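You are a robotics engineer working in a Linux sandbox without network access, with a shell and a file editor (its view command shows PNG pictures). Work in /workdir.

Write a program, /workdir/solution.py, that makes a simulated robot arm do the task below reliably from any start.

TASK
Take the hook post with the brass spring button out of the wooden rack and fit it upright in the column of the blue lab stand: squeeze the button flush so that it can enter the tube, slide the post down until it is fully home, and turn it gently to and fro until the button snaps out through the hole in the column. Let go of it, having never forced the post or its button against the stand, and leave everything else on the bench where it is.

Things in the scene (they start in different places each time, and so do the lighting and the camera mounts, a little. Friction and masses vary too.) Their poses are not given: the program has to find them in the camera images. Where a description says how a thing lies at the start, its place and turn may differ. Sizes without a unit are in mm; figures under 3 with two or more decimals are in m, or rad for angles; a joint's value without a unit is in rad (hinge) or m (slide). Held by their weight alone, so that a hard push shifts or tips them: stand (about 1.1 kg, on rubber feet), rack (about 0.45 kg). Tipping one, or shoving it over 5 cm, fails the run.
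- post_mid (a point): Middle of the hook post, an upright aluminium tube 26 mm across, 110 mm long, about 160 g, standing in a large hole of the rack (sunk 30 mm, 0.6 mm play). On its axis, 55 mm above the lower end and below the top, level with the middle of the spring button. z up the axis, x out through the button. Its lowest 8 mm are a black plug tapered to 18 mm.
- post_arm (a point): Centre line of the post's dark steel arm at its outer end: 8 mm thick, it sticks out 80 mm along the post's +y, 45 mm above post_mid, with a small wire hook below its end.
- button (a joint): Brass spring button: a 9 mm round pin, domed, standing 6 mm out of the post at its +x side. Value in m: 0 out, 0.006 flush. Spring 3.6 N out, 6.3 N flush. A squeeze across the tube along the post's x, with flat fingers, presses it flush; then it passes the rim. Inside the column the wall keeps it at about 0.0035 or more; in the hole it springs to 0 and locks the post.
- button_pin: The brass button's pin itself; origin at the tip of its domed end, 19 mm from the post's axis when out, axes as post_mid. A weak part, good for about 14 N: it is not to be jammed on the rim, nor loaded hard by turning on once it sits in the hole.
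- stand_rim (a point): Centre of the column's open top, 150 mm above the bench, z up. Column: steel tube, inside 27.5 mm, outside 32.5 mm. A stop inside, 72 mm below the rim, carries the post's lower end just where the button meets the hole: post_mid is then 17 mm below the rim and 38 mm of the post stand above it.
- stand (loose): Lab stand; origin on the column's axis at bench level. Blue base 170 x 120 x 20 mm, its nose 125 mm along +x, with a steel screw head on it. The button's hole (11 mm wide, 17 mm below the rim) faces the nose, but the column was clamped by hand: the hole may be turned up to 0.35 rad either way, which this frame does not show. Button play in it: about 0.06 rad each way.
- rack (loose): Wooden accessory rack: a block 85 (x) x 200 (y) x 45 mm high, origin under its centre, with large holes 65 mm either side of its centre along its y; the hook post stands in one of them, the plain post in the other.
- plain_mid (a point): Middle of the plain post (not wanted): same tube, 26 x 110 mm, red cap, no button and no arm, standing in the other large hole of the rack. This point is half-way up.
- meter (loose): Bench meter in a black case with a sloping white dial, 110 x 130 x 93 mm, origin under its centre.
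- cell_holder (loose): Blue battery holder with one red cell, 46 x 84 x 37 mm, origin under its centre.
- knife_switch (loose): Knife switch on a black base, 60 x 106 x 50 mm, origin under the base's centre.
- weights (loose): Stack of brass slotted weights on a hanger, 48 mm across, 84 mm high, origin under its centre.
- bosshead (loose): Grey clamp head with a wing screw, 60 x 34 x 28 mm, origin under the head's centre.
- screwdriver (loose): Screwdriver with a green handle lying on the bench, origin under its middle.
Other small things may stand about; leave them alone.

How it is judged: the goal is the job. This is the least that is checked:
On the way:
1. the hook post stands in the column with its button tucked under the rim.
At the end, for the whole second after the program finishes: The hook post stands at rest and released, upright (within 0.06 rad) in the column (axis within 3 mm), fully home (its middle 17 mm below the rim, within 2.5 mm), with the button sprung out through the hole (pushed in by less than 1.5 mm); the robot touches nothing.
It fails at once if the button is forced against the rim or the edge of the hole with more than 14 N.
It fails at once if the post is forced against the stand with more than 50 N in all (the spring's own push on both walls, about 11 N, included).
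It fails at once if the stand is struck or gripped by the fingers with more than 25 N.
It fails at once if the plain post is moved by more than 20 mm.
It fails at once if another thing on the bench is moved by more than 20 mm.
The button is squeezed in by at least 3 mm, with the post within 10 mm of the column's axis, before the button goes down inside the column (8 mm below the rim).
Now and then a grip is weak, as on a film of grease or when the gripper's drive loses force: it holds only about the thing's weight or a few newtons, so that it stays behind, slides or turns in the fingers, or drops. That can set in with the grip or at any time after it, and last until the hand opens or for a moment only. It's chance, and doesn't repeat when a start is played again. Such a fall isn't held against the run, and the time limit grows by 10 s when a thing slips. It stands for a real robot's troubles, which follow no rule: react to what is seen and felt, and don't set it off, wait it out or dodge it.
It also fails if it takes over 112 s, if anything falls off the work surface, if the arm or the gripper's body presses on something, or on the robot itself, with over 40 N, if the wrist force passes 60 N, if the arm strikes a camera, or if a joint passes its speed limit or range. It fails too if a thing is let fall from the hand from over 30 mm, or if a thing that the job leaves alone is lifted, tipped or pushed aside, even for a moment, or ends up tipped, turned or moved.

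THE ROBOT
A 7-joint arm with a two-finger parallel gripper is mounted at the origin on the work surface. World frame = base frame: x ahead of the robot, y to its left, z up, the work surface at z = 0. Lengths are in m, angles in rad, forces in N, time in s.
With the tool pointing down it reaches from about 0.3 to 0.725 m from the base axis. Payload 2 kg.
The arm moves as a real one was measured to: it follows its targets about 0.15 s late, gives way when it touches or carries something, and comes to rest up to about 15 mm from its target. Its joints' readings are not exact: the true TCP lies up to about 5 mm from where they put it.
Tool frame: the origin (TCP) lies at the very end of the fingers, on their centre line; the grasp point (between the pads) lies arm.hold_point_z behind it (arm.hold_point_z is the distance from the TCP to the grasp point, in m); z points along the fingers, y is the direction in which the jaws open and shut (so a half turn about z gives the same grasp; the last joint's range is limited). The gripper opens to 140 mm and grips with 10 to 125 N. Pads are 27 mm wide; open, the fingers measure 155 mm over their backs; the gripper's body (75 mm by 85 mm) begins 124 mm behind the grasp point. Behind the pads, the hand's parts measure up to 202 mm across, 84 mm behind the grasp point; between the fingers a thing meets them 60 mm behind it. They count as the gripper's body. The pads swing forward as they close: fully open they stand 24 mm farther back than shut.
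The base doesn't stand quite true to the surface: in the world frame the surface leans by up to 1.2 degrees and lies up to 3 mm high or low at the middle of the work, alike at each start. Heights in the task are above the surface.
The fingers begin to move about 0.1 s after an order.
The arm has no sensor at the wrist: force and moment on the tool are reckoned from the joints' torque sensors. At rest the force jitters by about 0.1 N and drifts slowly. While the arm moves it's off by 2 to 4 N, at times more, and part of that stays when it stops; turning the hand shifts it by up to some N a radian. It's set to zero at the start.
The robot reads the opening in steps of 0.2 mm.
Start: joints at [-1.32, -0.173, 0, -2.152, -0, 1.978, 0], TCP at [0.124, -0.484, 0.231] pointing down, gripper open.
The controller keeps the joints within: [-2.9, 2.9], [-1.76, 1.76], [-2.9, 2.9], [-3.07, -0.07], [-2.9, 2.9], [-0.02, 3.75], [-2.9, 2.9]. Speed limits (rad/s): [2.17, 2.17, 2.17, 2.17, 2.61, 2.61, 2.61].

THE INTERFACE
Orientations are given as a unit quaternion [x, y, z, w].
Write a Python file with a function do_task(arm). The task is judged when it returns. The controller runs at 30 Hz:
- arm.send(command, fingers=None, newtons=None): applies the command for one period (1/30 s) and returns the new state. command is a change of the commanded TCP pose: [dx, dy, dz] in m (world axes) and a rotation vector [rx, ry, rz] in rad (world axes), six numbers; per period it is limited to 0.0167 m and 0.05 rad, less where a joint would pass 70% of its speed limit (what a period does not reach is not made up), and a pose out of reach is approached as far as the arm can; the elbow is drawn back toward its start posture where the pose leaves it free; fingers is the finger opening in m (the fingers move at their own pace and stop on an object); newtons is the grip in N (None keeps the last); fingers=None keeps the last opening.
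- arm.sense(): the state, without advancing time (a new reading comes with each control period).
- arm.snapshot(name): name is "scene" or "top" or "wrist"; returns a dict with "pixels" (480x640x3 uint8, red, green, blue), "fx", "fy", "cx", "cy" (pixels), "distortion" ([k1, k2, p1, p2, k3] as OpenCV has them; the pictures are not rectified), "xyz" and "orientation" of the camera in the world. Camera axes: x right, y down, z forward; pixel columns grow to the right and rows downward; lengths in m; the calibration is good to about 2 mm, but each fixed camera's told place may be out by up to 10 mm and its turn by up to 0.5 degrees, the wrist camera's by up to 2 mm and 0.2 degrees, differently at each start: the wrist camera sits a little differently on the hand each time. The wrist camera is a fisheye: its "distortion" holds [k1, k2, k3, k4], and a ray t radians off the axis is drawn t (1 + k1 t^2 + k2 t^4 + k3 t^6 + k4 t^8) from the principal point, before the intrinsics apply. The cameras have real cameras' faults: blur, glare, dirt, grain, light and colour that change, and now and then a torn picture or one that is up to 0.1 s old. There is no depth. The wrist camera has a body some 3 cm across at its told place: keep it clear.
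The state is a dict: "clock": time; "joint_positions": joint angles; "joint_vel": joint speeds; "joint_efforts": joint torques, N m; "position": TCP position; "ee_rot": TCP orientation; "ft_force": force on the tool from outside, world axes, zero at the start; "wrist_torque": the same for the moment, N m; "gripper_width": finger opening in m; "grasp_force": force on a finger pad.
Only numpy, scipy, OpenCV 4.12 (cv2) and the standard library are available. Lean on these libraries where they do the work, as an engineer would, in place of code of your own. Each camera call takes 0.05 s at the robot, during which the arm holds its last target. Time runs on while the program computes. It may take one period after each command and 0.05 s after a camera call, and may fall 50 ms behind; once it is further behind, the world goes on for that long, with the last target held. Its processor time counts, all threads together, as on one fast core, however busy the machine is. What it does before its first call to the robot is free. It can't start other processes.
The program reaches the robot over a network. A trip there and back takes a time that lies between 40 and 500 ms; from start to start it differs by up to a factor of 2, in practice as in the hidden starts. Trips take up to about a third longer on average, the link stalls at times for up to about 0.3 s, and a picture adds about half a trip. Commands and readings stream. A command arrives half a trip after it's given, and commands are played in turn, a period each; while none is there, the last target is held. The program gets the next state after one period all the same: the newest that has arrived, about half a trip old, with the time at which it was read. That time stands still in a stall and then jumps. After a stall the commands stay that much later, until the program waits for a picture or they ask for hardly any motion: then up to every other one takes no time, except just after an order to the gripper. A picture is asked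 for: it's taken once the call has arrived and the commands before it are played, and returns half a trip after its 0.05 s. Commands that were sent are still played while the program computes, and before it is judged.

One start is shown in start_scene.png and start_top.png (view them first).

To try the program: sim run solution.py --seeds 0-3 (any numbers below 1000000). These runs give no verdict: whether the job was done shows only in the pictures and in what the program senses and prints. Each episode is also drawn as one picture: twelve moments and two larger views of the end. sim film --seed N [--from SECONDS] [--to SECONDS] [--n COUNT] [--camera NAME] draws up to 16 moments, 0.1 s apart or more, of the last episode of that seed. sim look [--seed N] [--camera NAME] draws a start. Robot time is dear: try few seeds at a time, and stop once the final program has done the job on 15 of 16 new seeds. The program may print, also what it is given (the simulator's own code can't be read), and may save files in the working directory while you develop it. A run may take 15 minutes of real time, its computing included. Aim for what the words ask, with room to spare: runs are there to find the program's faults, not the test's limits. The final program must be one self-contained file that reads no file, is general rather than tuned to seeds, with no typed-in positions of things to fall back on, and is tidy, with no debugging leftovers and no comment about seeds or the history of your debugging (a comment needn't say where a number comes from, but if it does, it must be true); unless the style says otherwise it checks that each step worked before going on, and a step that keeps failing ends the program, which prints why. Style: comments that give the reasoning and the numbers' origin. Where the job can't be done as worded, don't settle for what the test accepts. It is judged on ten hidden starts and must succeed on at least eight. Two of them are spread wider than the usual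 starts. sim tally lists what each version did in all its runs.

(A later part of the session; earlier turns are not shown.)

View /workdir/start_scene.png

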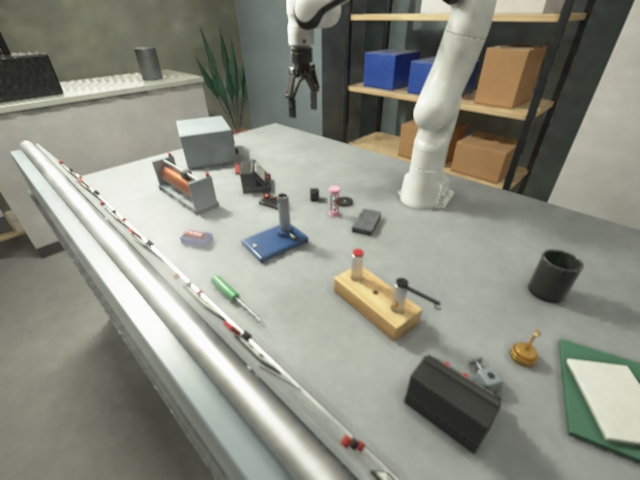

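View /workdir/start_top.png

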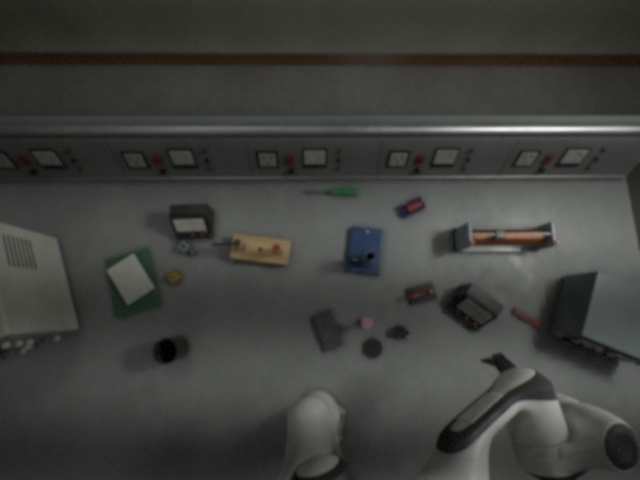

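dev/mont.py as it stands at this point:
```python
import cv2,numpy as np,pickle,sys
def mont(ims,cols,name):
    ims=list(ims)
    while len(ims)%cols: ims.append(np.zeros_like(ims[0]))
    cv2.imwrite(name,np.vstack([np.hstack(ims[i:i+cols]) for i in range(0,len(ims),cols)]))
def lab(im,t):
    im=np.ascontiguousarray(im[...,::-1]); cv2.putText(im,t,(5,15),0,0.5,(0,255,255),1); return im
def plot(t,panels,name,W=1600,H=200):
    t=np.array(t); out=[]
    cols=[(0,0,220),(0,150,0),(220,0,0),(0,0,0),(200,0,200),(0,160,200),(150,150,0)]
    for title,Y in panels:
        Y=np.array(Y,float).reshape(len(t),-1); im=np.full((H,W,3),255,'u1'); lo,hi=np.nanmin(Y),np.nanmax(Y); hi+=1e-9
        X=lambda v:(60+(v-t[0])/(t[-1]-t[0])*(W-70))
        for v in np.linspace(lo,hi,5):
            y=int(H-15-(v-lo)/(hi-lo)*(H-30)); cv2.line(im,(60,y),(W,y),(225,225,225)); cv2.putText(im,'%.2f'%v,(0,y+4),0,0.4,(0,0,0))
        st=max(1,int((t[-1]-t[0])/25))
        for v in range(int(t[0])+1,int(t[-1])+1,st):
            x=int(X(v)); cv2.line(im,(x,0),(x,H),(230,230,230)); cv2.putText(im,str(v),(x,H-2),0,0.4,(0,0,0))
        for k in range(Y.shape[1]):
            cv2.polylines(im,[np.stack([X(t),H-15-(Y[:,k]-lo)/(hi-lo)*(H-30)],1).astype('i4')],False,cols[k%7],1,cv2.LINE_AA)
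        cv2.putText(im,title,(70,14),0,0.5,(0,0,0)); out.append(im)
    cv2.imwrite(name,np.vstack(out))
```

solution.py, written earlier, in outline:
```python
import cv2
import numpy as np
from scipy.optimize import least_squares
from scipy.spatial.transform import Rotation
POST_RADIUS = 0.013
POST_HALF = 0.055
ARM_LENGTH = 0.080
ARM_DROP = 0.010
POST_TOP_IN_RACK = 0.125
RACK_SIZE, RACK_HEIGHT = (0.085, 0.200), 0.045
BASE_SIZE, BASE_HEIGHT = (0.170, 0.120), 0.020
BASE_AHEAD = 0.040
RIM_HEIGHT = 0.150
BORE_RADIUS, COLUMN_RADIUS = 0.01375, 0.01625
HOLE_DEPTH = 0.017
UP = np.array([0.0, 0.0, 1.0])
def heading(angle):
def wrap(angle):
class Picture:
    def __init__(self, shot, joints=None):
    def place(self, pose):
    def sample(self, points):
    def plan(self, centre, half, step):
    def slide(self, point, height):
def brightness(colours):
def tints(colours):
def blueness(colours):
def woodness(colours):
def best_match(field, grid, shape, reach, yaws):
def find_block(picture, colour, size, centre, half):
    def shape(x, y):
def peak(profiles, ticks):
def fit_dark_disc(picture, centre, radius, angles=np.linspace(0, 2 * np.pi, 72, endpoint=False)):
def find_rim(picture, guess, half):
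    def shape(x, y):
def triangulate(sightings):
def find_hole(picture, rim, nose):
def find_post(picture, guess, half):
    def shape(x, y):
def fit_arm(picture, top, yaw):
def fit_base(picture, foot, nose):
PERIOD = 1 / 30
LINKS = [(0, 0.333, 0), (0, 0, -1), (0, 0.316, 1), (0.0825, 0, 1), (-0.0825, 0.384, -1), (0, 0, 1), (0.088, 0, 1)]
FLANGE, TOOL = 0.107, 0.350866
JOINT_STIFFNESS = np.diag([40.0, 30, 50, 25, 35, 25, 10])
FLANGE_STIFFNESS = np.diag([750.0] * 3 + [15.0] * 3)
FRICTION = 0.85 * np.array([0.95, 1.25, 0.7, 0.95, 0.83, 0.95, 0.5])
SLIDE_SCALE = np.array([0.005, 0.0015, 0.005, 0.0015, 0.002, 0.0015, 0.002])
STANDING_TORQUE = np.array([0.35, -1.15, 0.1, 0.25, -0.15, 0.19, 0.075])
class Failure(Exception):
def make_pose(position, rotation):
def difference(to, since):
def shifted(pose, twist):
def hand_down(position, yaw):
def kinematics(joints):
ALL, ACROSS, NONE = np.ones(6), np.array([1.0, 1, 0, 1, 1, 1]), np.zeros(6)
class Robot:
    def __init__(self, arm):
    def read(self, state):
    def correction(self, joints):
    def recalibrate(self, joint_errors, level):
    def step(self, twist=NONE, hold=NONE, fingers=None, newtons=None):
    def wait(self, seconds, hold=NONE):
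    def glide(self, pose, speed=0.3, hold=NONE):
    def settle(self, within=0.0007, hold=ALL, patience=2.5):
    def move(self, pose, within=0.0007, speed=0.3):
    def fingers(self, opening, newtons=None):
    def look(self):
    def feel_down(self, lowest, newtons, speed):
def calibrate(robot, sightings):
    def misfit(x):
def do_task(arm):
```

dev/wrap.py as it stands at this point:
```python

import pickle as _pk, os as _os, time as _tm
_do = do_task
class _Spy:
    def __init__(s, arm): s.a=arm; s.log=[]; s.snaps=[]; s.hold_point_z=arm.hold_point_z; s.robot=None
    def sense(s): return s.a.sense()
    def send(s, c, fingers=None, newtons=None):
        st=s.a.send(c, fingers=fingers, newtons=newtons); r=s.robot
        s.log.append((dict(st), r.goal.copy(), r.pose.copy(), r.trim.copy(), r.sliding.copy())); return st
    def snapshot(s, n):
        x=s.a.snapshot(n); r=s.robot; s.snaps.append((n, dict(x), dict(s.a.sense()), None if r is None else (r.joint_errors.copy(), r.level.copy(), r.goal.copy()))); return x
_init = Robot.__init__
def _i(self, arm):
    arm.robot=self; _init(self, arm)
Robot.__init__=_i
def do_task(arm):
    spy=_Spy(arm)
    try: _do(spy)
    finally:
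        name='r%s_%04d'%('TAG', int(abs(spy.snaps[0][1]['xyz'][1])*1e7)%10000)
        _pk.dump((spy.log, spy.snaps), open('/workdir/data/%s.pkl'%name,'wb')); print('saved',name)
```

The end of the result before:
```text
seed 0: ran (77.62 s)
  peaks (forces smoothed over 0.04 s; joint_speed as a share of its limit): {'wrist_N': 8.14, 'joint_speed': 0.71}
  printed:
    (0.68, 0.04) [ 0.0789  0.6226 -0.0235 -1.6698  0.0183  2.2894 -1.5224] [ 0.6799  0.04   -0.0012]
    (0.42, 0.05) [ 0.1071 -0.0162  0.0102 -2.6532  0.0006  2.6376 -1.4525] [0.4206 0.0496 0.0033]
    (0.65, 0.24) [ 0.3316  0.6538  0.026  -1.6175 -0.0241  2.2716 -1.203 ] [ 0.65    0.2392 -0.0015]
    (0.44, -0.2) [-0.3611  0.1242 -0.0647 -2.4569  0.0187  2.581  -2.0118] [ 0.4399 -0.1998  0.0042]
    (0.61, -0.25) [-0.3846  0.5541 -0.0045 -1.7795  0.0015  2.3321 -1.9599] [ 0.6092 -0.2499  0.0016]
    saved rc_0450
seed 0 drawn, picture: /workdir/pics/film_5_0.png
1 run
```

```bash
cd /workdir; cat > dev/ba2.py <<'EOF'
import sys,glob; sys.path.insert(0,'dev'); sys.path.insert(0,'.')
from mont import *
from solution import *
np.set_printoptions(precision=4,suppress=True,linewidth=200)
log,sn=pickle.load(open(glob.glob('data/rc*')[0],'rb'))
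P0=np.array([[.573,-.105,.15],[.52,.16,.125]]); obs=[]; pics=[]
for i,s in enumerate(sn[1:]):
    p=Picture(s[1],s[2]['joint_positions']); pics.append(p); mount=np.linalg.inv(kinematics(p.joints)[0])@p.told
    if i<9 or i>13:
        c=find_rim(p,P0[0],.03)[1][0]; obs.append((0,p.joints,mount,(c-p.origin)@p.turn,i))
    if 9<=i<12:
        c=find_post(p,P0[1],.03)[1]; c=fit_dark_disc(p,c,.013)[0]; obs.append((1,p.joints,mount,(c-p.origin)@p.turn,i))
T=np.array([[ 0.0789,0.6226,-0.0235,-1.6698,0.0183,2.2894,-1.5224],[0.1071,-0.0162,0.0102,-2.6532,0.0006,2.6376,-1.4525],[0.3316,0.6538,0.026,-1.6175,-0.0241,2.2716,-1.203],[-0.3611,0.1242,-0.0647,-2.4569,0.0187,2.581,-2.0118],[-0.3846,0.5541,-0.0045,-1.7795,0.0015,2.3321,-1.9599]])
def res(x,show=False):
    dq=x[:7]; cam=make_pose(x[7:10],Rotation.from_rotvec(x[10:13])); P=x[13:19].reshape(2,3); pl=x[19:22]; r=[]
    for k,q,m,d,i in obs:
        C=kinematics(q+dq)[0]@m@cam; v=(P[k]-C[:3,3])@C[:3,:3]; r.append((v/np.linalg.norm(v)-d/np.linalg.norm(d))/.0006)
        if show: print(i,k,r[-1].round(1))
    h=[(lambda p:p[2]-pl@[1,p[0]-.55,p[1]])(kinematics(q+dq)[0][:3,3])/.0002 for q in T]
    if show: print(np.round(h,1),[p[2]-pl@[1,p[0]-.55,p[1]] for p in P])
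    return np.r_[np.ravel(r),h,dq/.015,x[7:10]/.0012,x[10:13]/.002]
s=least_squares(res,np.r_[np.zeros(13),P0.ravel(),0,0,0],x_scale=1e-3,loss='soft_l1'); res(s.x,True); print(s.x[:7],'\n',s.x[7:].reshape(-1,3)); print(np.sqrt(np.diag(np.linalg.inv(s.jac.T@s.jac))))
x=s.x; cam=make_pose(x[7:10],Rotation.from_rotvec(x[10:13])); rim=x[13:16]
for i in range(9):
    p=pics[i]; p.place(kinematics(p.joints+x[:7])[0]@np.linalg.inv(kinematics(p.joints)[0])@p.told@cam)
    f=fit_base(p,rim-.13*UP,.08); print(i,(rim-f[0])/.13,np.array(f[1:]),p.origin-rim)
EOF
python3 dev/ba2.py
```

```text
0 0 [ 1.1 -0.1 -0. ]
1 0 [1.5 0.2 0.1]
2 0 [-1.4 -0.4 -0.1]
3 0 [ 1.1 -0.5 -0.1]
4 0 [-0.   0.4  0.1]
5 0 [-1.7 -0.6 -0.1]
6 0 [-0.2  0.9  0.2]
7 0 [-0.5 -0.4 -0.1]
8 0 [0.3 0.2 0. ]
9 1 [-0. -0. -0.]
10 1 [0. 0. 0.]
11 1 [-0.1 -0.  -0. ]
14 0 [-0.5  0.4  0.2]
15 0 [-0.2 -0.2 -0.3]
16 0 [0.7 0.3 0. ]
[-0.3 -0.1  0.2  0.1  0.1] [np.float64(0.15078672972676604), np.float64(0.12073116979677262)]
[ 0.      0.0001 -0.0026 -0.0008  0.0165 -0.0034  0.0141] 
 [[-0.0019 -0.0008 -0.0027]
 [ 0.001   0.0004  0.0005]
 [ 0.5741 -0.1063  0.1516]
 [ 0.5206  0.1587  0.1211]
 [ 0.0006 -0.0172 -0.0052]]
[0.015  0.0031 0.0013 0.0021 0.0008 0.0017 0.0024 0.0004 0.0004 0.0007 0.0015 0.0013 0.002  0.0017 0.0086 0.0016 0.0024 0.0078 0.0035 0.0015 0.0031 0.0006]
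0 [ 0.0254 -0.0013  1.    ] [ 0.0743 -0.0021  0.7333] [-0.003  -0.0012  0.2577]
1 [ 0.0236 -0.0008  1.    ] [ 0.0781 -0.0017  0.75  ] [-0.0042 -0.0005  0.3985]
2 [0.0262 0.0127 1.    ] [ 0.0725 -0.0018  0.6833] [-0.0003 -0.1016  0.2704]
3 [ 0.025  -0.0147  1.    ] [ 0.0776 -0.002   0.75  ] [-0.0045  0.0999  0.3223]
4 [0.0428 0.0062 1.    ] [ 0.0759 -0.0015  0.9167] [-0.122  -0.0017  0.2779]
5 [0.0192 0.0051 1.    ] [ 0.0768 -0.0016  0.75  ] [0.0521 0.0004 0.2914]
6 [ 0.028  -0.0011  1.    ] [ 0.0734 -0.002   0.6833] [-0.0119  0.0191  0.2687]
7 [ 0.0266 -0.0007  1.    ] [ 0.075  -0.0021  0.75  ] [0.0085 0.0061 0.2691]
8 [ 0.0283 -0.0003  1.    ] [ 0.0757 -0.0018  0.75  ] [-0.0127  0.0215  0.3995]
```

```bash
cd /workdir; cat >> dev/ba2.py <<'EOF'
ims=[]
for i in (0,7):
    p=pics[i]; foot=rim-.13*np.array([.0172,.0052,1]); nose=.076
    X,Y=np.meshgrid(np.arange(-.06,.14,.00022),np.arange(-.075,.075,.00022))
    im=np.clip(p.sample(foot+X[...,None]*(heading(nose)-.0172*UP)+Y[...,None]*heading(nose+np.pi/2)),0,255).astype('u1'); im=lab(im,str(i))
    f=lambda x,y:(int((x+.06)/.00022),int((y+.075)/.00022))
    cv2.rectangle(im,f(-.045,-.06),f(.125,.06),(0,0,255)); ims.append(im)
mont(ims,2,'m1.png')
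EOF
python3 dev/ba2.py >/dev/null
```

View /workdir/m1.png

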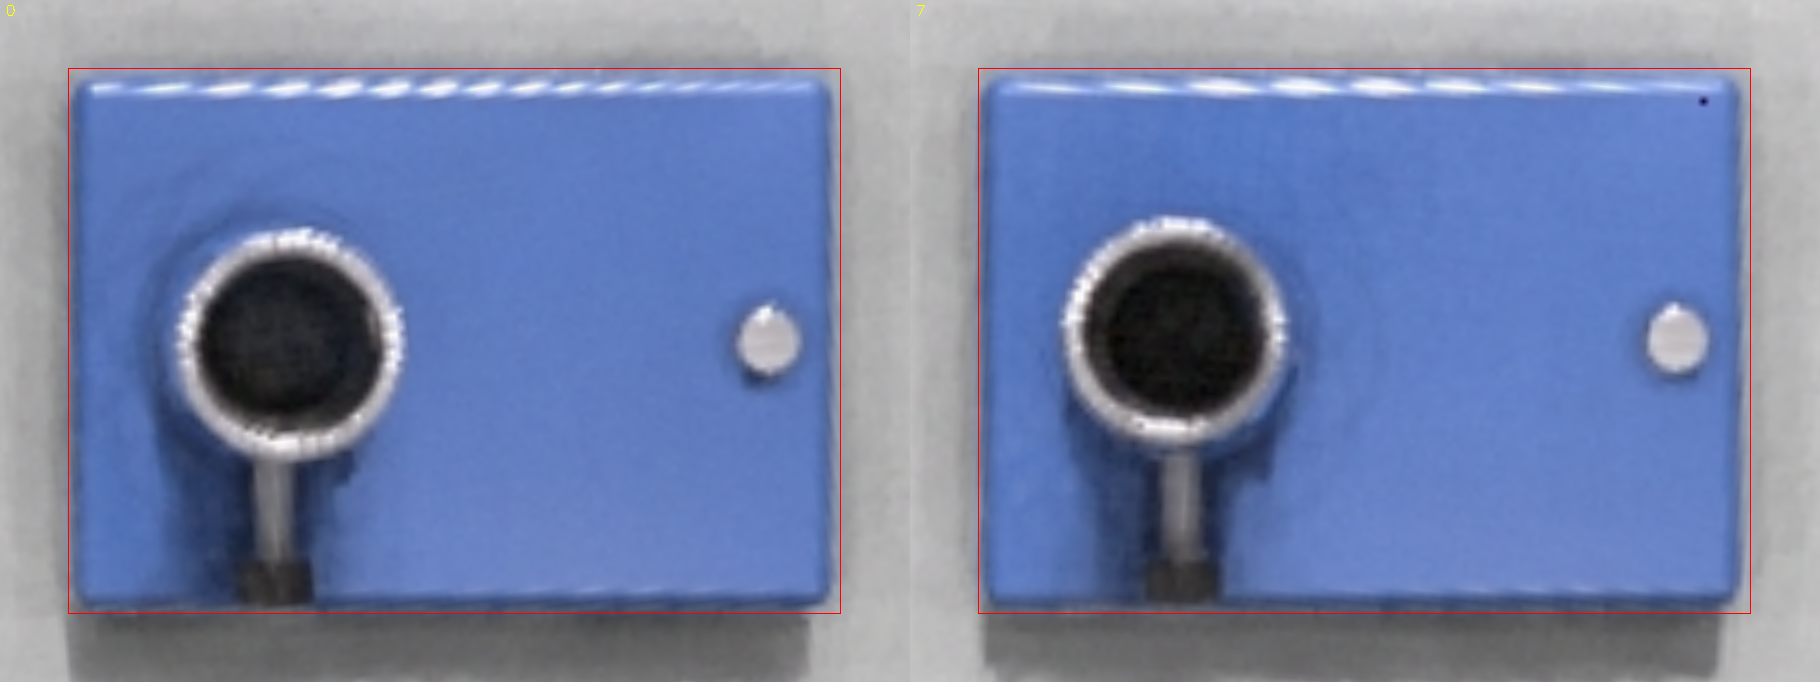

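```bash
cd /workdir; cp solution.py dev/v1.py; cat > solution.py <<'EOF'
"""Fit the hook post into the column of the lab stand."""
import cv2
import numpy as np
from scipy.optimize import least_squares
from scipy.spatial.transform import Rotation

cv2.setNumThreads(1)

POST_RADIUS, POST_HALF = 0.013, 0.055
BUTTON_RADIUS, BUTTON_TIP = 0.0045, 0.019
ARM_DROP, ARM_RADIUS = 0.010, 0.004
RACK_SIZE, RACK_HEIGHT, RACK_HOLES, RACK_DEPTH = (0.085, 0.200), 0.045, 0.065, 0.030
TOP_IN_RACK = RACK_HEIGHT - RACK_DEPTH + 2 * POST_HALF
BASE_SIZE, BASE_AHEAD = (0.170, 0.120), 0.040
BASE_EDGE = 0.015
RIM_HEIGHT, BORE_RADIUS, COLUMN_RADIUS = 0.150, 0.01375, 0.01625
HOLE_DEPTH = 0.017
PAD_HALF = 0.0135
UP = np.array([0.0, 0.0, 1.0])


class Failure(Exception):
    """A step that cannot be completed; the text says why."""


def heading(angle):
    angle = np.asarray(angle, float)
    return np.stack([np.cos(angle), np.sin(angle), np.zeros_like(angle)], -1)


def wrap(angle):
    return (angle + np.pi) % (2 * np.pi) - np.pi


def at_height(point, height):
    return np.array([point[0], point[1], height])


def make_pose(position, rotation):
    pose = np.eye(4)
    pose[:3, :3], pose[:3, 3] = rotation.as_matrix(), position
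    return pose


def difference(to, since):
    turn = Rotation.from_matrix(to[:3, :3] @ since[:3, :3].T)
    return np.r_[to[:3, 3] - since[:3, 3], turn.as_rotvec()]


def shifted(pose, twist):
    turn = Rotation.from_rotvec(twist[3:]) * Rotation.from_matrix(pose[:3, :3])
    return make_pose(pose[:3, 3] + twist[:3], turn)


def raised(pose, rise):
    return shifted(pose, np.r_[rise * UP, 0, 0, 0])


def hand_down(position, yaw):
    return make_pose(position, Rotation.from_euler("xz", [np.pi, yaw + np.pi / 2]))


class Picture:
    def __init__(self, shot, joints=None):
        self.joints = joints
        self.pixels = shot["pixels"].astype(np.float32)
        self.told = make_pose(shot["xyz"], Rotation.from_quat(shot["orientation"]))
        self.pose = self.told
        self.matrix = np.array([[shot["fx"], 0, shot["cx"]], [0, shot["fy"], shot["cy"]], [0, 0, 1.0]])
        self.distortion = np.array(shot["distortion"], float)
        self.lens = cv2 if joints is None else cv2.fisheye

    def sample(self, points):
        local = (points.reshape(1, -1, 3) - self.pose[:3, 3]) @ self.pose[:3, :3]
        zero = np.zeros(3)
        where = self.lens.projectPoints(local, zero, zero, self.matrix, self.distortion)[0]
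        where = where.reshape(*points.shape[:2], 2).astype(np.float32)
        return cv2.remap(self.pixels, where, None, cv2.INTER_LINEAR, borderMode=cv2.BORDER_REPLICATE)

    def slide(self, point, height):
        ray = point - self.pose[:3, 3]
        return point + ray * (height - point[2]) / ray[2]


def brightness(colours):
    return np.log(colours.mean(-1) + 8.0)


def darkness(colours):
    return -brightness(colours)


def tints(colours):
    logs = np.log(colours + 8.0)
    logs -= np.median((logs - logs[..., 1:2]).reshape(-1, 3), 0)
    return logs[..., 0], logs[..., 1], logs[..., 2]


def blueness(colours):
    red, _, blue = tints(colours)
    return np.clip((blue - red) / 0.4, 0, 1)


def woodness(colours):
    red, green, blue = tints(colours)
    return np.clip(np.minimum((red - blue) / 0.3, (green - blue) / 0.12), 0, 1) * (red > green - 0.03)


def square(half, step):
    ticks = np.arange(-round(half / step), round(half / step) + 1) * step
    return np.stack(np.meshgrid(ticks, ticks, [0.0], indexing="ij"), -1)[:, :, 0]


def search(picture, quality, shape, reach, centre, slack, step, yaws=(0.0,)):
    field = quality(picture.sample(centre + square(reach + slack, step))).astype(np.float32)
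    local = square(reach, step)
    best = (-np.inf, centre, 0.0)
    for yaw in yaws:
        inside, around = shape(local @ heading(yaw), local @ heading(yaw + np.pi / 2))
        kernel = (inside / inside.sum() - around / around.sum()).astype(np.float32)
        scores = cv2.matchTemplate(field, kernel, cv2.TM_CCORR)
        cell = np.array(np.unravel_index(scores.argmax(), scores.shape))
        if scores.max() > best[0]:
            best = (float(scores.max()), centre + np.r_[(cell - (len(scores) - 1) / 2) * step, 0], yaw)
    return best


def slopes(profiles, blur=1.5):
    return np.gradient(cv2.GaussianBlur(profiles, (0, 0), blur, sigmaY=0.1), axis=1)


def peaks(profiles, ticks):
    k = np.clip(profiles.argmax(1), 1, len(ticks) - 2)
    before, top, after = (profiles[np.arange(len(k)), k + d] for d in (-1, 0, 1))
    shift = np.clip(0.5 * (before - after) / np.minimum(before - 2 * top + after, -1e-9), -1, 1)
    return ticks[k] + shift * (ticks[1] - ticks[0])


def robust_fit(design, values, tolerance):
    start = np.linalg.lstsq(design, np.full(len(values), np.median(values)), rcond=None)[0]
    fit = least_squares(lambda c: (design @ c - values) / tolerance, start, loss="cauchy", f_scale=0.5, x_scale="jac")
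    return fit.x, np.mean(abs(fit.fun) < 1)


def find_block(picture, colour, size, centre, slack):
    def shape(x, y):
        out = np.maximum(abs(x) - size[0] / 2, abs(y) - size[1] / 2)
        return out < 0, (out > 0.004) & (out < 0.020)
    yaws = np.linspace(-np.pi / 2, np.pi / 2, 30, endpoint=False)
    score, centre, yaw = search(picture, colour, shape, 0.135, centre, slack, 0.005, yaws)
    return (centre, yaw) if score > 0.25 else None


def fit_base(picture, foot, nose):
    (length, width), run = BASE_SIZE, np.linspace(-0.4, 0.4, 15)
    sides = [np.c_[run * length, np.full(15, s * width / 2)] for s in (-1, 1)]
    sides += [np.c_[np.full(15, s * length / 2), run * width] for s in (-1, 1)]
    outline = np.vstack(sides) + [BASE_AHEAD, 0]
    normals = np.repeat([(0, -1), (0, 1), (-1, 0), (1, 0)], 15, axis=0)
    design = np.c_[normals, outline[:, 0] * normals[:, 1] - outline[:, 1] * normals[:, 0], np.ones(60)]
    for span in (0.012, 0.005, 0.003):
        ticks, axes = np.arange(-span, span, 0.0004), heading([nose, nose + np.pi / 2])
        red, _, blue = tints(picture.sample(foot + (outline[:, None] + normals[:, None] * ticks[:, None]) @ axes))
        tint = blue - red - np.median((blue - red)[:, -1])
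        tint = np.minimum(tint, 0.6 * np.median(tint[:, 0]))
        fit, agree = robust_fit(design, peaks(-slopes(tint, 2.0), ticks), 0.0012)
        foot, nose = foot + fit[:2] @ axes, nose + fit[2]
    return foot, nose, agree


def fit_dark_disc(picture, centre, radius):
    rays = heading(np.linspace(0, 2 * np.pi, 72, endpoint=False))
    for span in (0.004, 0.0025):
        ticks = np.arange(-span, span, 0.00025)
        light = brightness(picture.sample(centre + rays[:, None] * (radius + ticks[:, None])))
        fit, agree = robust_fit(np.c_[rays[:, :2], np.ones(72)], peaks(slopes(light), ticks), 0.0006)
        centre = centre + np.r_[fit[:2], 0]
    return centre if agree > 0.5 and abs(fit[2]) < 0.002 else None


def find_rim(picture, guess, slack):
    def shape(x, y):
        r = np.hypot(x, y)
        return (r > BORE_RADIUS) & (r < COLUMN_RADIUS), (r > 0.007) & (r < BORE_RADIUS - 0.001)
    score, centre, _ = search(picture, brightness, shape, 0.018, guess, slack, 0.001)
    return fit_dark_disc(picture, centre, BORE_RADIUS) if score > 0.3 else None


def find_hole(picture, rim, nose):
    angles = nose + np.arange(-0.95, 0.951, 0.01)
    depths = HOLE_DEPTH + np.arange(-0.0025, 0.0026, 0.0005)
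    wall = rim + heading(angles) * (BORE_RADIUS + COLUMN_RADIUS) / 2 - depths[:, None, None] * UP
    slope = slopes(np.sqrt(picture.sample(wall)[..., 2] + 4).mean(0)[None], 4.0)[0]
    best = (0.04, None)
    for half in range(26, 38):
        both = np.sqrt(np.maximum(slope[:-2 * half], 0) * np.maximum(-slope[2 * half:], 0))
        if both.max() > best[0]:
            best = (both.max(), peaks(both[None], angles[half:-half])[0])
    return best[1]


def fit_arm(picture, top, yaw):
    along, across = np.arange(0.025, 0.0701, 0.003), np.arange(-0.016, 0.0161, 0.0004)
    points = top - ARM_DROP * UP + along[:, None, None] * heading(yaw + np.pi / 2) + across[:, None] * heading(yaw)
    slope = slopes(brightness(picture.sample(points)))
    middle = peaks(slope[:, 20:] - slope[:, :-20], across[10:-10])
    fit, agree = robust_fit(np.c_[np.ones(len(along)), along], middle, 0.0008)
    return yaw - np.arctan(fit[1]) if agree > 0.55 and abs(fit[0]) < 0.003 else None


def find_post(picture, places, slack):
    def shape(x, y):
        arm = np.hypot(x, y - np.clip(y, 0, 0.075)) - ARM_RADIUS
        out = np.minimum(np.hypot(x, y) - POST_RADIUS, arm)
        return out < -0.0005, (out > 0.002) & (out < 0.008)
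    yaws = np.linspace(-np.pi, np.pi, 72, endpoint=False)
    found = [search(picture, darkness, shape, 0.09, place, slack, 0.002, yaws) for place in places]
    score, top, yaw = max(found, key=lambda match: match[0])
    top = fit_dark_disc(picture, top, POST_RADIUS) if score > 0.2 else None
    yaw = None if top is None else fit_arm(picture, top, yaw)
    return None if yaw is None else (top, yaw)


def finger_middle(picture, hand):
    back, across = np.linspace(-0.020, -0.004, 9), np.arange(-0.014, 0.014, 0.00025)
    points = hand[:3, 3] - PAD_HALF * hand[:3, 0] + back[:, None, None] * hand[:3, 2] + across[:, None] * hand[:3, 1]
    slope = slopes(brightness(picture.sample(points)).mean(0)[None])
    half = len(across) // 2
    left, right = peaks(-slope[:, :half - 12], across[:half - 12])[0], peaks(slope[:, half + 12:], across[half + 12:])[0]
    print('fingers', left, right)
    return (left + right) / 2


def cap_in_hand(picture, hand):
    angles = np.radians(np.r_[-62:-24:3, 26:64:3])
    rays = np.cos(angles)[:, None] * hand[:3, 0] + np.sin(angles)[:, None] * hand[:3, 1]
    ticks = np.arange(-0.008, 0.006, 0.0002)
    edge = hand[:3, 3] - POST_HALF * hand[:3, 2] + POST_RADIUS * rays
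    slope = slopes(brightness(picture.sample(edge[:, None] + ticks[:, None] * hand[:3, 0])), 2.0).mean(0)[None]
    return peaks(slope, ticks)[0], slope.max()


def brass_seen(picture, rim, yaw):
    red, green, blue = tints(picture.sample(rim - HOLE_DEPTH * UP + square(0.08, 0.001) + 0.018 * heading(yaw)))
    brass = np.minimum(red, green) - blue > 0.25
    return brass[72:89, 72:89].sum()


PERIOD = 1 / 30
LINKS = [(0, 0.333, 0), (0, 0, -1), (0, 0.316, 1), (0.0825, 0, 1), (-0.0825, 0.384, -1), (0, 0, 1), (0.088, 0, 1)]
FLANGE, TOOL = 0.107, 0.350866
JOINT_STIFFNESS = np.diag([40.0, 30, 50, 25, 35, 25, 10])
FLANGE_STIFFNESS = np.diag([750.0] * 3 + [15.0] * 3)
FRICTION = 0.85 * np.array([0.95, 1.25, 0.7, 0.95, 0.83, 0.95, 0.5])
STANDING_TORQUE = np.array([0.35, -1.15, 0.1, 0.25, -0.15, 0.19, 0.075])
SLIDE_SCALE = np.array([0.005, 0.0015, 0.005, 0.0015, 0.002, 0.0015, 0.002])
DEAD_BAND = np.array([0.0002] * 3 + [0.001] * 3)
ALL, ACROSS, NONE = np.ones(6), np.array([1.0, 1, 0, 1, 1, 1]), np.zeros(6)


def kinematics(joints):
    pose, frames = np.eye(4), []
    for (a, d, s), q in zip(LINKS, joints):
        c, cq, sq = 1 - abs(s), np.cos(q), np.sin(q)
        pose = pose @ [[cq, -sq, 0, a], [sq * c, cq * c, -s, -d * s], [sq * s, cq * s, c, d * c], [0, 0, 0, 1]]
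        frames.append(pose[:3, 2:].copy())
    axes, pivots = np.transpose(frames, (2, 0, 1))
    tcp, flange = (np.hstack([np.cross(axes, pivots[-1] + reach * axes[-1] - pivots), axes]).T
                   for reach in (TOOL, FLANGE))
    pose[:3, 3] += TOOL * axes[-1]
    return pose, tcp, flange


def fit_wrist_errors(sightings):
    rays = [(point - picture.pose[:3, 3]) @ picture.pose[:3, :3] for picture, point in sightings]
    mounts = [np.linalg.inv(kinematics(picture.joints)[0]) @ picture.told for picture, _ in sightings]

    def misfit(x):
        out = [x[3:] / 0.02]
        for (picture, _), ray, mount in zip(sightings, rays, mounts):
            camera = kinematics(picture.joints + np.r_[0, 0, 0, 0, x[3:]])[0] @ mount
            seen = (x[:3] - camera[:3, 3]) @ camera[:3, :3]
            out.append((seen / np.linalg.norm(seen) - ray / np.linalg.norm(ray)) / 0.0006)
        return np.concatenate(out)
    fit = least_squares(misfit, np.r_[sightings[0][1], 0, 0, 0], x_scale=1e-3)
    return fit.x[:3], np.r_[0, 0, 0, 0, fit.x[3:]]


class Robot:
    def __init__(self, arm):
        self.arm = arm
        self.joint_errors, self.level, self.camera_error = np.zeros(7), np.eye(4), 0.0
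        self.read(arm.sense())
        self.goal, self.sent = self.pose.copy(), self.pose.copy()
        self.trim, self.sliding = np.zeros(6), np.zeros(7)
        self.forces, self.heights, self.grips = [], [], []
        shot = arm.snapshot("wrist")
        self.camera = (shot["xyz"] - self.pose[:3, 3]) @ self.pose[:3, :3]
        self.delay = 0.35

    def read(self, state):
        self.state = state
        self.joints = np.array(state["joint_positions"])
        pose, self.jacobian, self.flange_jacobian = kinematics(self.joints + self.joint_errors)
        self.pose = self.level @ pose

    def recalibrate(self, joint_errors, level):
        before = self.pose
        self.joint_errors, self.level = joint_errors, level
        self.read(self.state)
        self.goal = self.pose @ np.linalg.inv(before) @ self.goal

    def correct(self, picture):
        hand = self.level @ kinematics(picture.joints + self.joint_errors)[0]
        mount = np.linalg.inv(kinematics(picture.joints)[0]) @ picture.told
        mount[1, 3] -= self.camera_error
        picture.pose = hand @ mount
        return picture

    def step(self, twist=NONE, hold=NONE, fingers=None, newtons=None):
        error = hold * difference(self.goal, self.pose)
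        self.goal = shifted(self.goal, twist)
        excess = np.clip(error - np.clip(error, -DEAD_BAND, DEAD_BAND), -20 * DEAD_BAND, 20 * DEAD_BAND)
        self.trim = np.clip(self.trim + 0.6 * PERIOD / self.delay * excess, -30 * DEAD_BAND, 30 * DEAD_BAND)
        wanted = np.linalg.pinv(self.jacobian) @ (10 * twist + error)
        self.sliding += np.clip(np.clip(wanted / SLIDE_SCALE, -1, 1) - self.sliding, -0.25, 0.25)
        stiffness = JOINT_STIFFNESS + self.flange_jacobian.T @ FLANGE_STIFFNESS @ self.flange_jacobian
        lead = np.linalg.solve(stiffness, FRICTION * self.sliding + STANDING_TORQUE) - self.joint_errors
        target = shifted(np.linalg.inv(self.level) @ self.goal, self.jacobian @ lead + self.trim)
        command = difference(target, self.sent)
        command /= max(1, np.linalg.norm(command[:3]) / 0.016, np.linalg.norm(command[3:]) / 0.048)
        self.sent = shifted(self.sent, command)
        self.read(self.arm.send(command.tolist(), fingers=fingers, newtons=newtons))
        self.forces.append(self.state["ft_force"][2])
        self.heights.append(self.pose[2, 3])
        self.grips.append(self.state["grasp_force"])

    def wait(self, seconds, hold=NONE):
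        for _ in range(round(seconds / PERIOD)):
            self.step(hold=hold)

    def glide(self, pose, speed=0.3, hold=NONE):
        twist = difference(pose, self.goal)
        distance, angle = np.linalg.norm(twist[:3]), np.linalg.norm(twist[3:])
        cruise = max(distance / speed, angle / 1.2)
        ramp = np.clip(np.sqrt(distance / 0.5 + angle / 4), 0.25, 0.8)
        pace = np.convolve(np.ones(round(max(cruise, ramp) / PERIOD)), np.hanning(round(ramp / PERIOD) + 2)[1:-1])
        for share in pace / pace.sum():
            self.step(twist * share, hold)

    def at_rest(self):
        velocity = self.jacobian @ self.state["joint_vel"]
        return np.linalg.norm(velocity[:3]) < 0.004 and np.linalg.norm(velocity[3:]) < 0.015

    def settle(self, within, patience=2.5):
        self.wait(self.delay)
        for _ in range(round(patience / PERIOD)):
            error = difference(self.goal, self.pose)
            if np.linalg.norm(error[:3]) < within and np.linalg.norm(error[3:]) < 8 * within and self.at_rest():
                return
            self.step(hold=ALL if np.linalg.norm(error[:3]) > within / 2 or np.linalg.norm(error[3:]) > 4 * within else NONE)
        if np.linalg.norm(error[:3]) > within + 0.004:
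            raise Failure("the arm does not reach its goal: %.0f mm short" % (1e3 * np.linalg.norm(error[:3])))

    def move(self, pose, within, speed=0.3):
        self.glide(pose, speed)
        self.settle(within)

    def camera_over(self, point, height, yaw):
        pose = hand_down(at_height(point, height), yaw)
        pose[:2, 3] -= (pose[:3, :3] @ self.camera)[:2]
        return pose

    def open(self, opening):
        self.step(fingers=opening, newtons=20)
        for _ in range(60):
            if abs(self.state["gripper_width"] - opening) < 0.001:
                return
            self.step()
        raise Failure("the fingers do not reach the opening they were told")

    def squeeze(self, newtons):
        for opening in np.arange(self.state["gripper_width"], 0.018, -0.05 * PERIOD):
            self.step(fingers=opening, newtons=newtons)
        self.step(fingers=0.0)
        self.wait(self.delay + 0.1)

    def look(self):
        self.wait(0.1)
        before = self.state["clock"]
        shot = self.arm.snapshot("wrist")
        self.read(self.arm.sense())
        print('    look', round(self.state["clock"] - before, 3))
        return self.correct(Picture(shot, self.joints))

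    def see(self, what, detect):
        for _ in range(3):
            picture = self.look()
            found = detect(picture)
            if found is not None:
                return picture, found
        raise Failure("cannot make out " + what)

    def feel_down(self, lowest, newtons, speed, free_above=-np.inf):
        zero, start = np.median(self.forces[-8:]), len(self.forces)
        lag = round(self.delay / PERIOD) + 5
        spare = lag
        while spare:
            moving = self.goal[2, 3] > lowest
            spare -= not moving
            drop = min(speed * PERIOD, self.goal[2, 3] - lowest) if moving else 0.0
            self.step(np.r_[-drop * UP, 0, 0, 0], ACROSS if self.pose[2, 3] > free_above else NONE)
            push = np.mean(self.forces[-2:]) - zero
            stalled = len(self.forces) - start > lag and self.heights[-5] - self.heights[-1] < speed * PERIOD
            if push > newtons + 3 or (push > newtons and stalled):
                height = self.goal[2, 3] = self.pose[2, 3]
                self.wait(0.2)
                return height
        return None


class Job:
    def __init__(self, arm):
        self.robot = Robot(arm)

    def say(self, *a):
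        r = self.robot
        print("%.1f" % r.state["clock"], *a, '| err', (difference(r.goal, r.pose) * 1e3).round(1))

    def survey(self):
        middle = np.array([0.5, 0.0, 0.0])
        for camera in ("top", "scene", "top"):
            picture = Picture(self.robot.arm.snapshot(camera))
            base = find_block(picture, blueness, BASE_SIZE, middle + BASE_EDGE * UP, 0.4)
            rack = find_block(picture, woodness, RACK_SIZE, middle + RACK_HEIGHT * UP, 0.4)
            if base and rack:
                return base, rack[0]
        raise Failure("the fixed cameras do not show both the stand and the rack")

    def measure_stand(self, base, nose):
        robot = self.robot
        robot.step(fingers=0.0, newtons=20)
        robot.move(robot.camera_over(base, 0.31, nose), 0.01, 0.45)

        def whole_stand(picture):
            block = find_block(picture, blueness, BASE_SIZE, base, 0.08)
            rim = find_rim(picture, at_height(block[0], RIM_HEIGHT), 0.06) if block else None
            return None if rim is None else (rim, block)
        high, (rim, (base, nose)) = robot.see("the stand", whole_stand)
        nose = wrap(nose + np.pi * ((base - rim) @ heading(nose) < 0))
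        sightings, middles = [(high, rim)], [finger_middle(high, robot.pose)]
        for behind in (0.0, 0.16):
            robot.move(robot.camera_over(rim - behind * heading(nose), 0.18, nose), 0.008)
            sightings.append(robot.see("the column's rim", lambda picture: find_rim(picture, rim, 0.02)))
            middles.append(finger_middle(sightings[-1][0], robot.pose))
        rim, errors = fit_wrist_errors(sightings)
        robot.recalibrate(errors, np.eye(4))
        leans = []
        for picture, _ in sightings[:2]:
            foot, _, agree = fit_base(robot.correct(picture), rim - (RIM_HEIGHT - BASE_EDGE) * UP, nose)
            leans.append((rim - foot) / np.linalg.norm(rim - foot))
            self.say('lean', leans[-1], agree)
        turn = Rotation.align_vectors([UP], [np.mean(leans, 0)])[0]
        robot.camera_error = np.median(middles)
        self.say('cal', rim, errors, robot.camera_error, nose)
        rim = rim - robot.camera_error * heading(nose)
        self.rim = at_height(rim, RIM_HEIGHT)
        robot.recalibrate(errors, make_pose(self.rim - turn.apply(rim), turn))

        def hole_seen(picture):
            rim = find_rim(picture, self.rim, 0.005)
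            return None if rim is None else find_hole(picture, rim, nose)
        hole = hole_seen(robot.correct(sightings[-1][0]))
        self.say('hole', hole)
        if hole is not None:
            robot.move(robot.camera_over(self.rim - 0.16 * heading(hole), 0.18, nose), 0.008)
            hole = hole_seen(robot.look())
        self.hole = nose if hole is None else hole
        self.say('hole2', hole)

    def locate_in_rack(self, rack):
        robot = self.robot
        robot.step(fingers=0.12)
        robot.move(robot.camera_over(rack, 0.21, 0.0), 0.01)

        def post_seen(picture):
            block = find_block(picture, woodness, RACK_SIZE, rack, 0.05)
            if block:
                along = RACK_HOLES * heading(block[1] + np.pi / 2)
                return find_post(picture, [at_height(block[0] + s * along, TOP_IN_RACK) for s in (-1, 1)], 0.02)
        return robot.see("the hook post in the rack", post_seen)[1]

    def measure_post(self, top, yaw):
        robot = self.robot
        robot.step(fingers=0.0, newtons=20)
        robot.move(robot.camera_over(top, max(top[2] + 0.03, 0.175), yaw), 0.006)
        picture, (top, yaw) = robot.see("the post's cap and arm", lambda picture: find_post(picture, [top], 0.01))
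        self.say('post', top, yaw)
        robot.move(hand_down(top + 0.012 * UP, yaw), 0.002)
        height = robot.feel_down(top[2] - 0.015, 2.5, 0.010)
        if height is None:
            raise Failure("the fingers do not meet the post's top")
        self.say('touch', height)
        return picture.slide(top, height), yaw

    def grip_button(self, top, yaw):
        robot = self.robot
        robot.glide(hand_down(top + 0.008 * UP, yaw))
        robot.open(0.056)
        middle = top - POST_HALF * UP
        if robot.feel_down(middle[2] + 0.001, 8, 0.04) is not None:
            raise Failure("the fingers meet something on their way down beside the post")
        robot.move(hand_down(middle, yaw), 0.0006)
        self.say('around')
        robot.squeeze(20)
        self.say('grip', robot.state["gripper_width"], robot.state["grasp_force"])

    def run(self):
        robot = self.robot
        (base, nose), rack = self.survey()
        self.measure_stand(base, nose)
        top, yaw = self.measure_post(*self.locate_in_rack(rack))
        self.grip_button(top, yaw)
        def inhand(): self.say('inhand', cap_in_hand(robot.look(), robot.pose), robot.state["gripper_width"], min(robot.grips[-60:]))
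        inhand()
        robot.glide(raised(robot.goal, 0.02), 0.06, ACROSS); robot.wait(robot.delay)
        inhand()
        robot.glide(raised(robot.goal, 0.02), 0.06, ACROSS)
        robot.glide(raised(robot.goal, 0.135))
        robot.move(hand_down(self.rim + 0.08 * UP, self.hole), 0.0015)
        inhand()
        robot.glide(hand_down(self.rim + 0.062 * UP, self.hole), 0.05, ACROSS)
        z = robot.feel_down(0.135, 4, 0.012, RIM_HEIGHT + POST_HALF - 0.002); self.say('rim', z)
        inhand()
        robot.open(0.05)
        robot.look()
        robot.move(hand_down(self.rim + 0.066 * UP, self.hole), 0.002, 0.1)
        robot.open(0.0)
        z = robot.feel_down(0.17, 8, 0.01); self.say('home', z)
        robot.glide(raised(robot.goal, 0.012))
        robot.open(0.07)
        self.say('brass', brass_seen(robot.look(), self.rim, self.hole))
        robot.move(robot.camera_over(self.rim + 0.018 * heading(self.hole), 0.225, self.hole), 0.003)
        picture = robot.look()
        self.say('brass', brass_seen(picture, self.rim, self.hole), find_post(picture, [at_height(self.rim, z)], 0.01), self.rim, self.hole)


def do_task(arm):
    np.set_printoptions(precision=4, suppress=True, linewidth=200, legacy="1.25")
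    try:
        Job(arm).run()
    except Failure as failure:
        print("Stopped:", failure)
EOF
sed -i 's/spy.snaps\[0\]\[1\]/spy.snaps[1][1]/; s/r=s.robot; s.snaps/r=s.robot if hasattr(s.robot,"delay") else None; s.snaps/; s/r.goal.copy()))); return x/r.goal.copy(), r.camera_error))); return x/' dev/wrap.py
cat > dev/t3.py <<'EOF'
import sys,glob; sys.path.insert(0,'dev'); sys.path.insert(0,'.')
from mont import *
from solution import *
np.set_printoptions(precision=4,suppress=True,linewidth=200,legacy='1.25')
log,sn=pickle.load(open(glob.glob('data/rc*')[0],'rb'))
dq=np.array([0,0.0001,-0.0026,-0.0008,0.0165,-0.0034,0.0141]); cam=make_pose([-0.0019,-0.0008,-0.0027],Rotation.from_rotvec([.001,.0004,.0005])); rim=np.array([0.5741,-0.1063,0.1516])
top=Picture(sn[0][1]); print(find_block(top,blueness,BASE_SIZE,np.array([.5,0,.015]),.4),find_block(top,woodness,RACK_SIZE,np.array([.5,0,.045]),.4))
for i in (0,1,6,7,8):
    s=sn[1+i]; p=Picture(s[1],s[2]['joint_positions']); print(finger_middle(p,kinematics(p.joints)[0]))
    p.pose=kinematics(p.joints+dq)[0]@np.linalg.inv(kinematics(p.joints)[0])@p.told@cam
    f=fit_base(p,rim-.135*UP,.08); print(i,(rim-f[0])/.135,f[1:],find_rim(p,rim,.02))
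s=sn[11]; p=Picture(s[1],s[2]['joint_positions']); print(find_post(p,[np.array([.52,.16,.125])],.02))
EOF
python3 dev/t3.py
```

```text
(array([ 0.615, -0.1  ,  0.015]), 0.1047197551196597) (array([0.53 , 0.22 , 0.045]), -0.10471975511965992)
fingers -0.008505843902938064 0.005760586878284829
-0.0013726285123266172
0 [0.0208 0.0059 1.    ] (0.07655719926668786, 0.9833333333333333) [ 0.5742 -0.1062  0.1516]
fingers -0.00876866339333355 0.0057008497379720385
-0.0015339068276807553
1 [0.0198 0.0049 1.    ] (0.07752035279253734, 1.0) [ 0.5744 -0.1064  0.1516]
fingers -0.008523585304617878 0.005215548988431709
-0.0016540181580930844
6 [0.0226 0.0063 1.    ] (0.07739792550209434, 0.9833333333333333) [ 0.5739 -0.1061  0.1516]
fingers -0.00798696425557136 0.0057675871569663455
-0.0011096885493025073
7 [0.0222 0.0075 1.    ] (0.07728817182285734, 1.0) [ 0.5742 -0.1063  0.1516]
fingers -0.008396536767482752 0.005462062902748602
-0.0014672369323670753
8 [0.0238 0.0066 1.    ] (0.07602905103240701, 1.0) [ 0.574  -0.1063  0.1516]
(array([0.5236, 0.1592, 0.125 ]), 0.27051775437156533)
```

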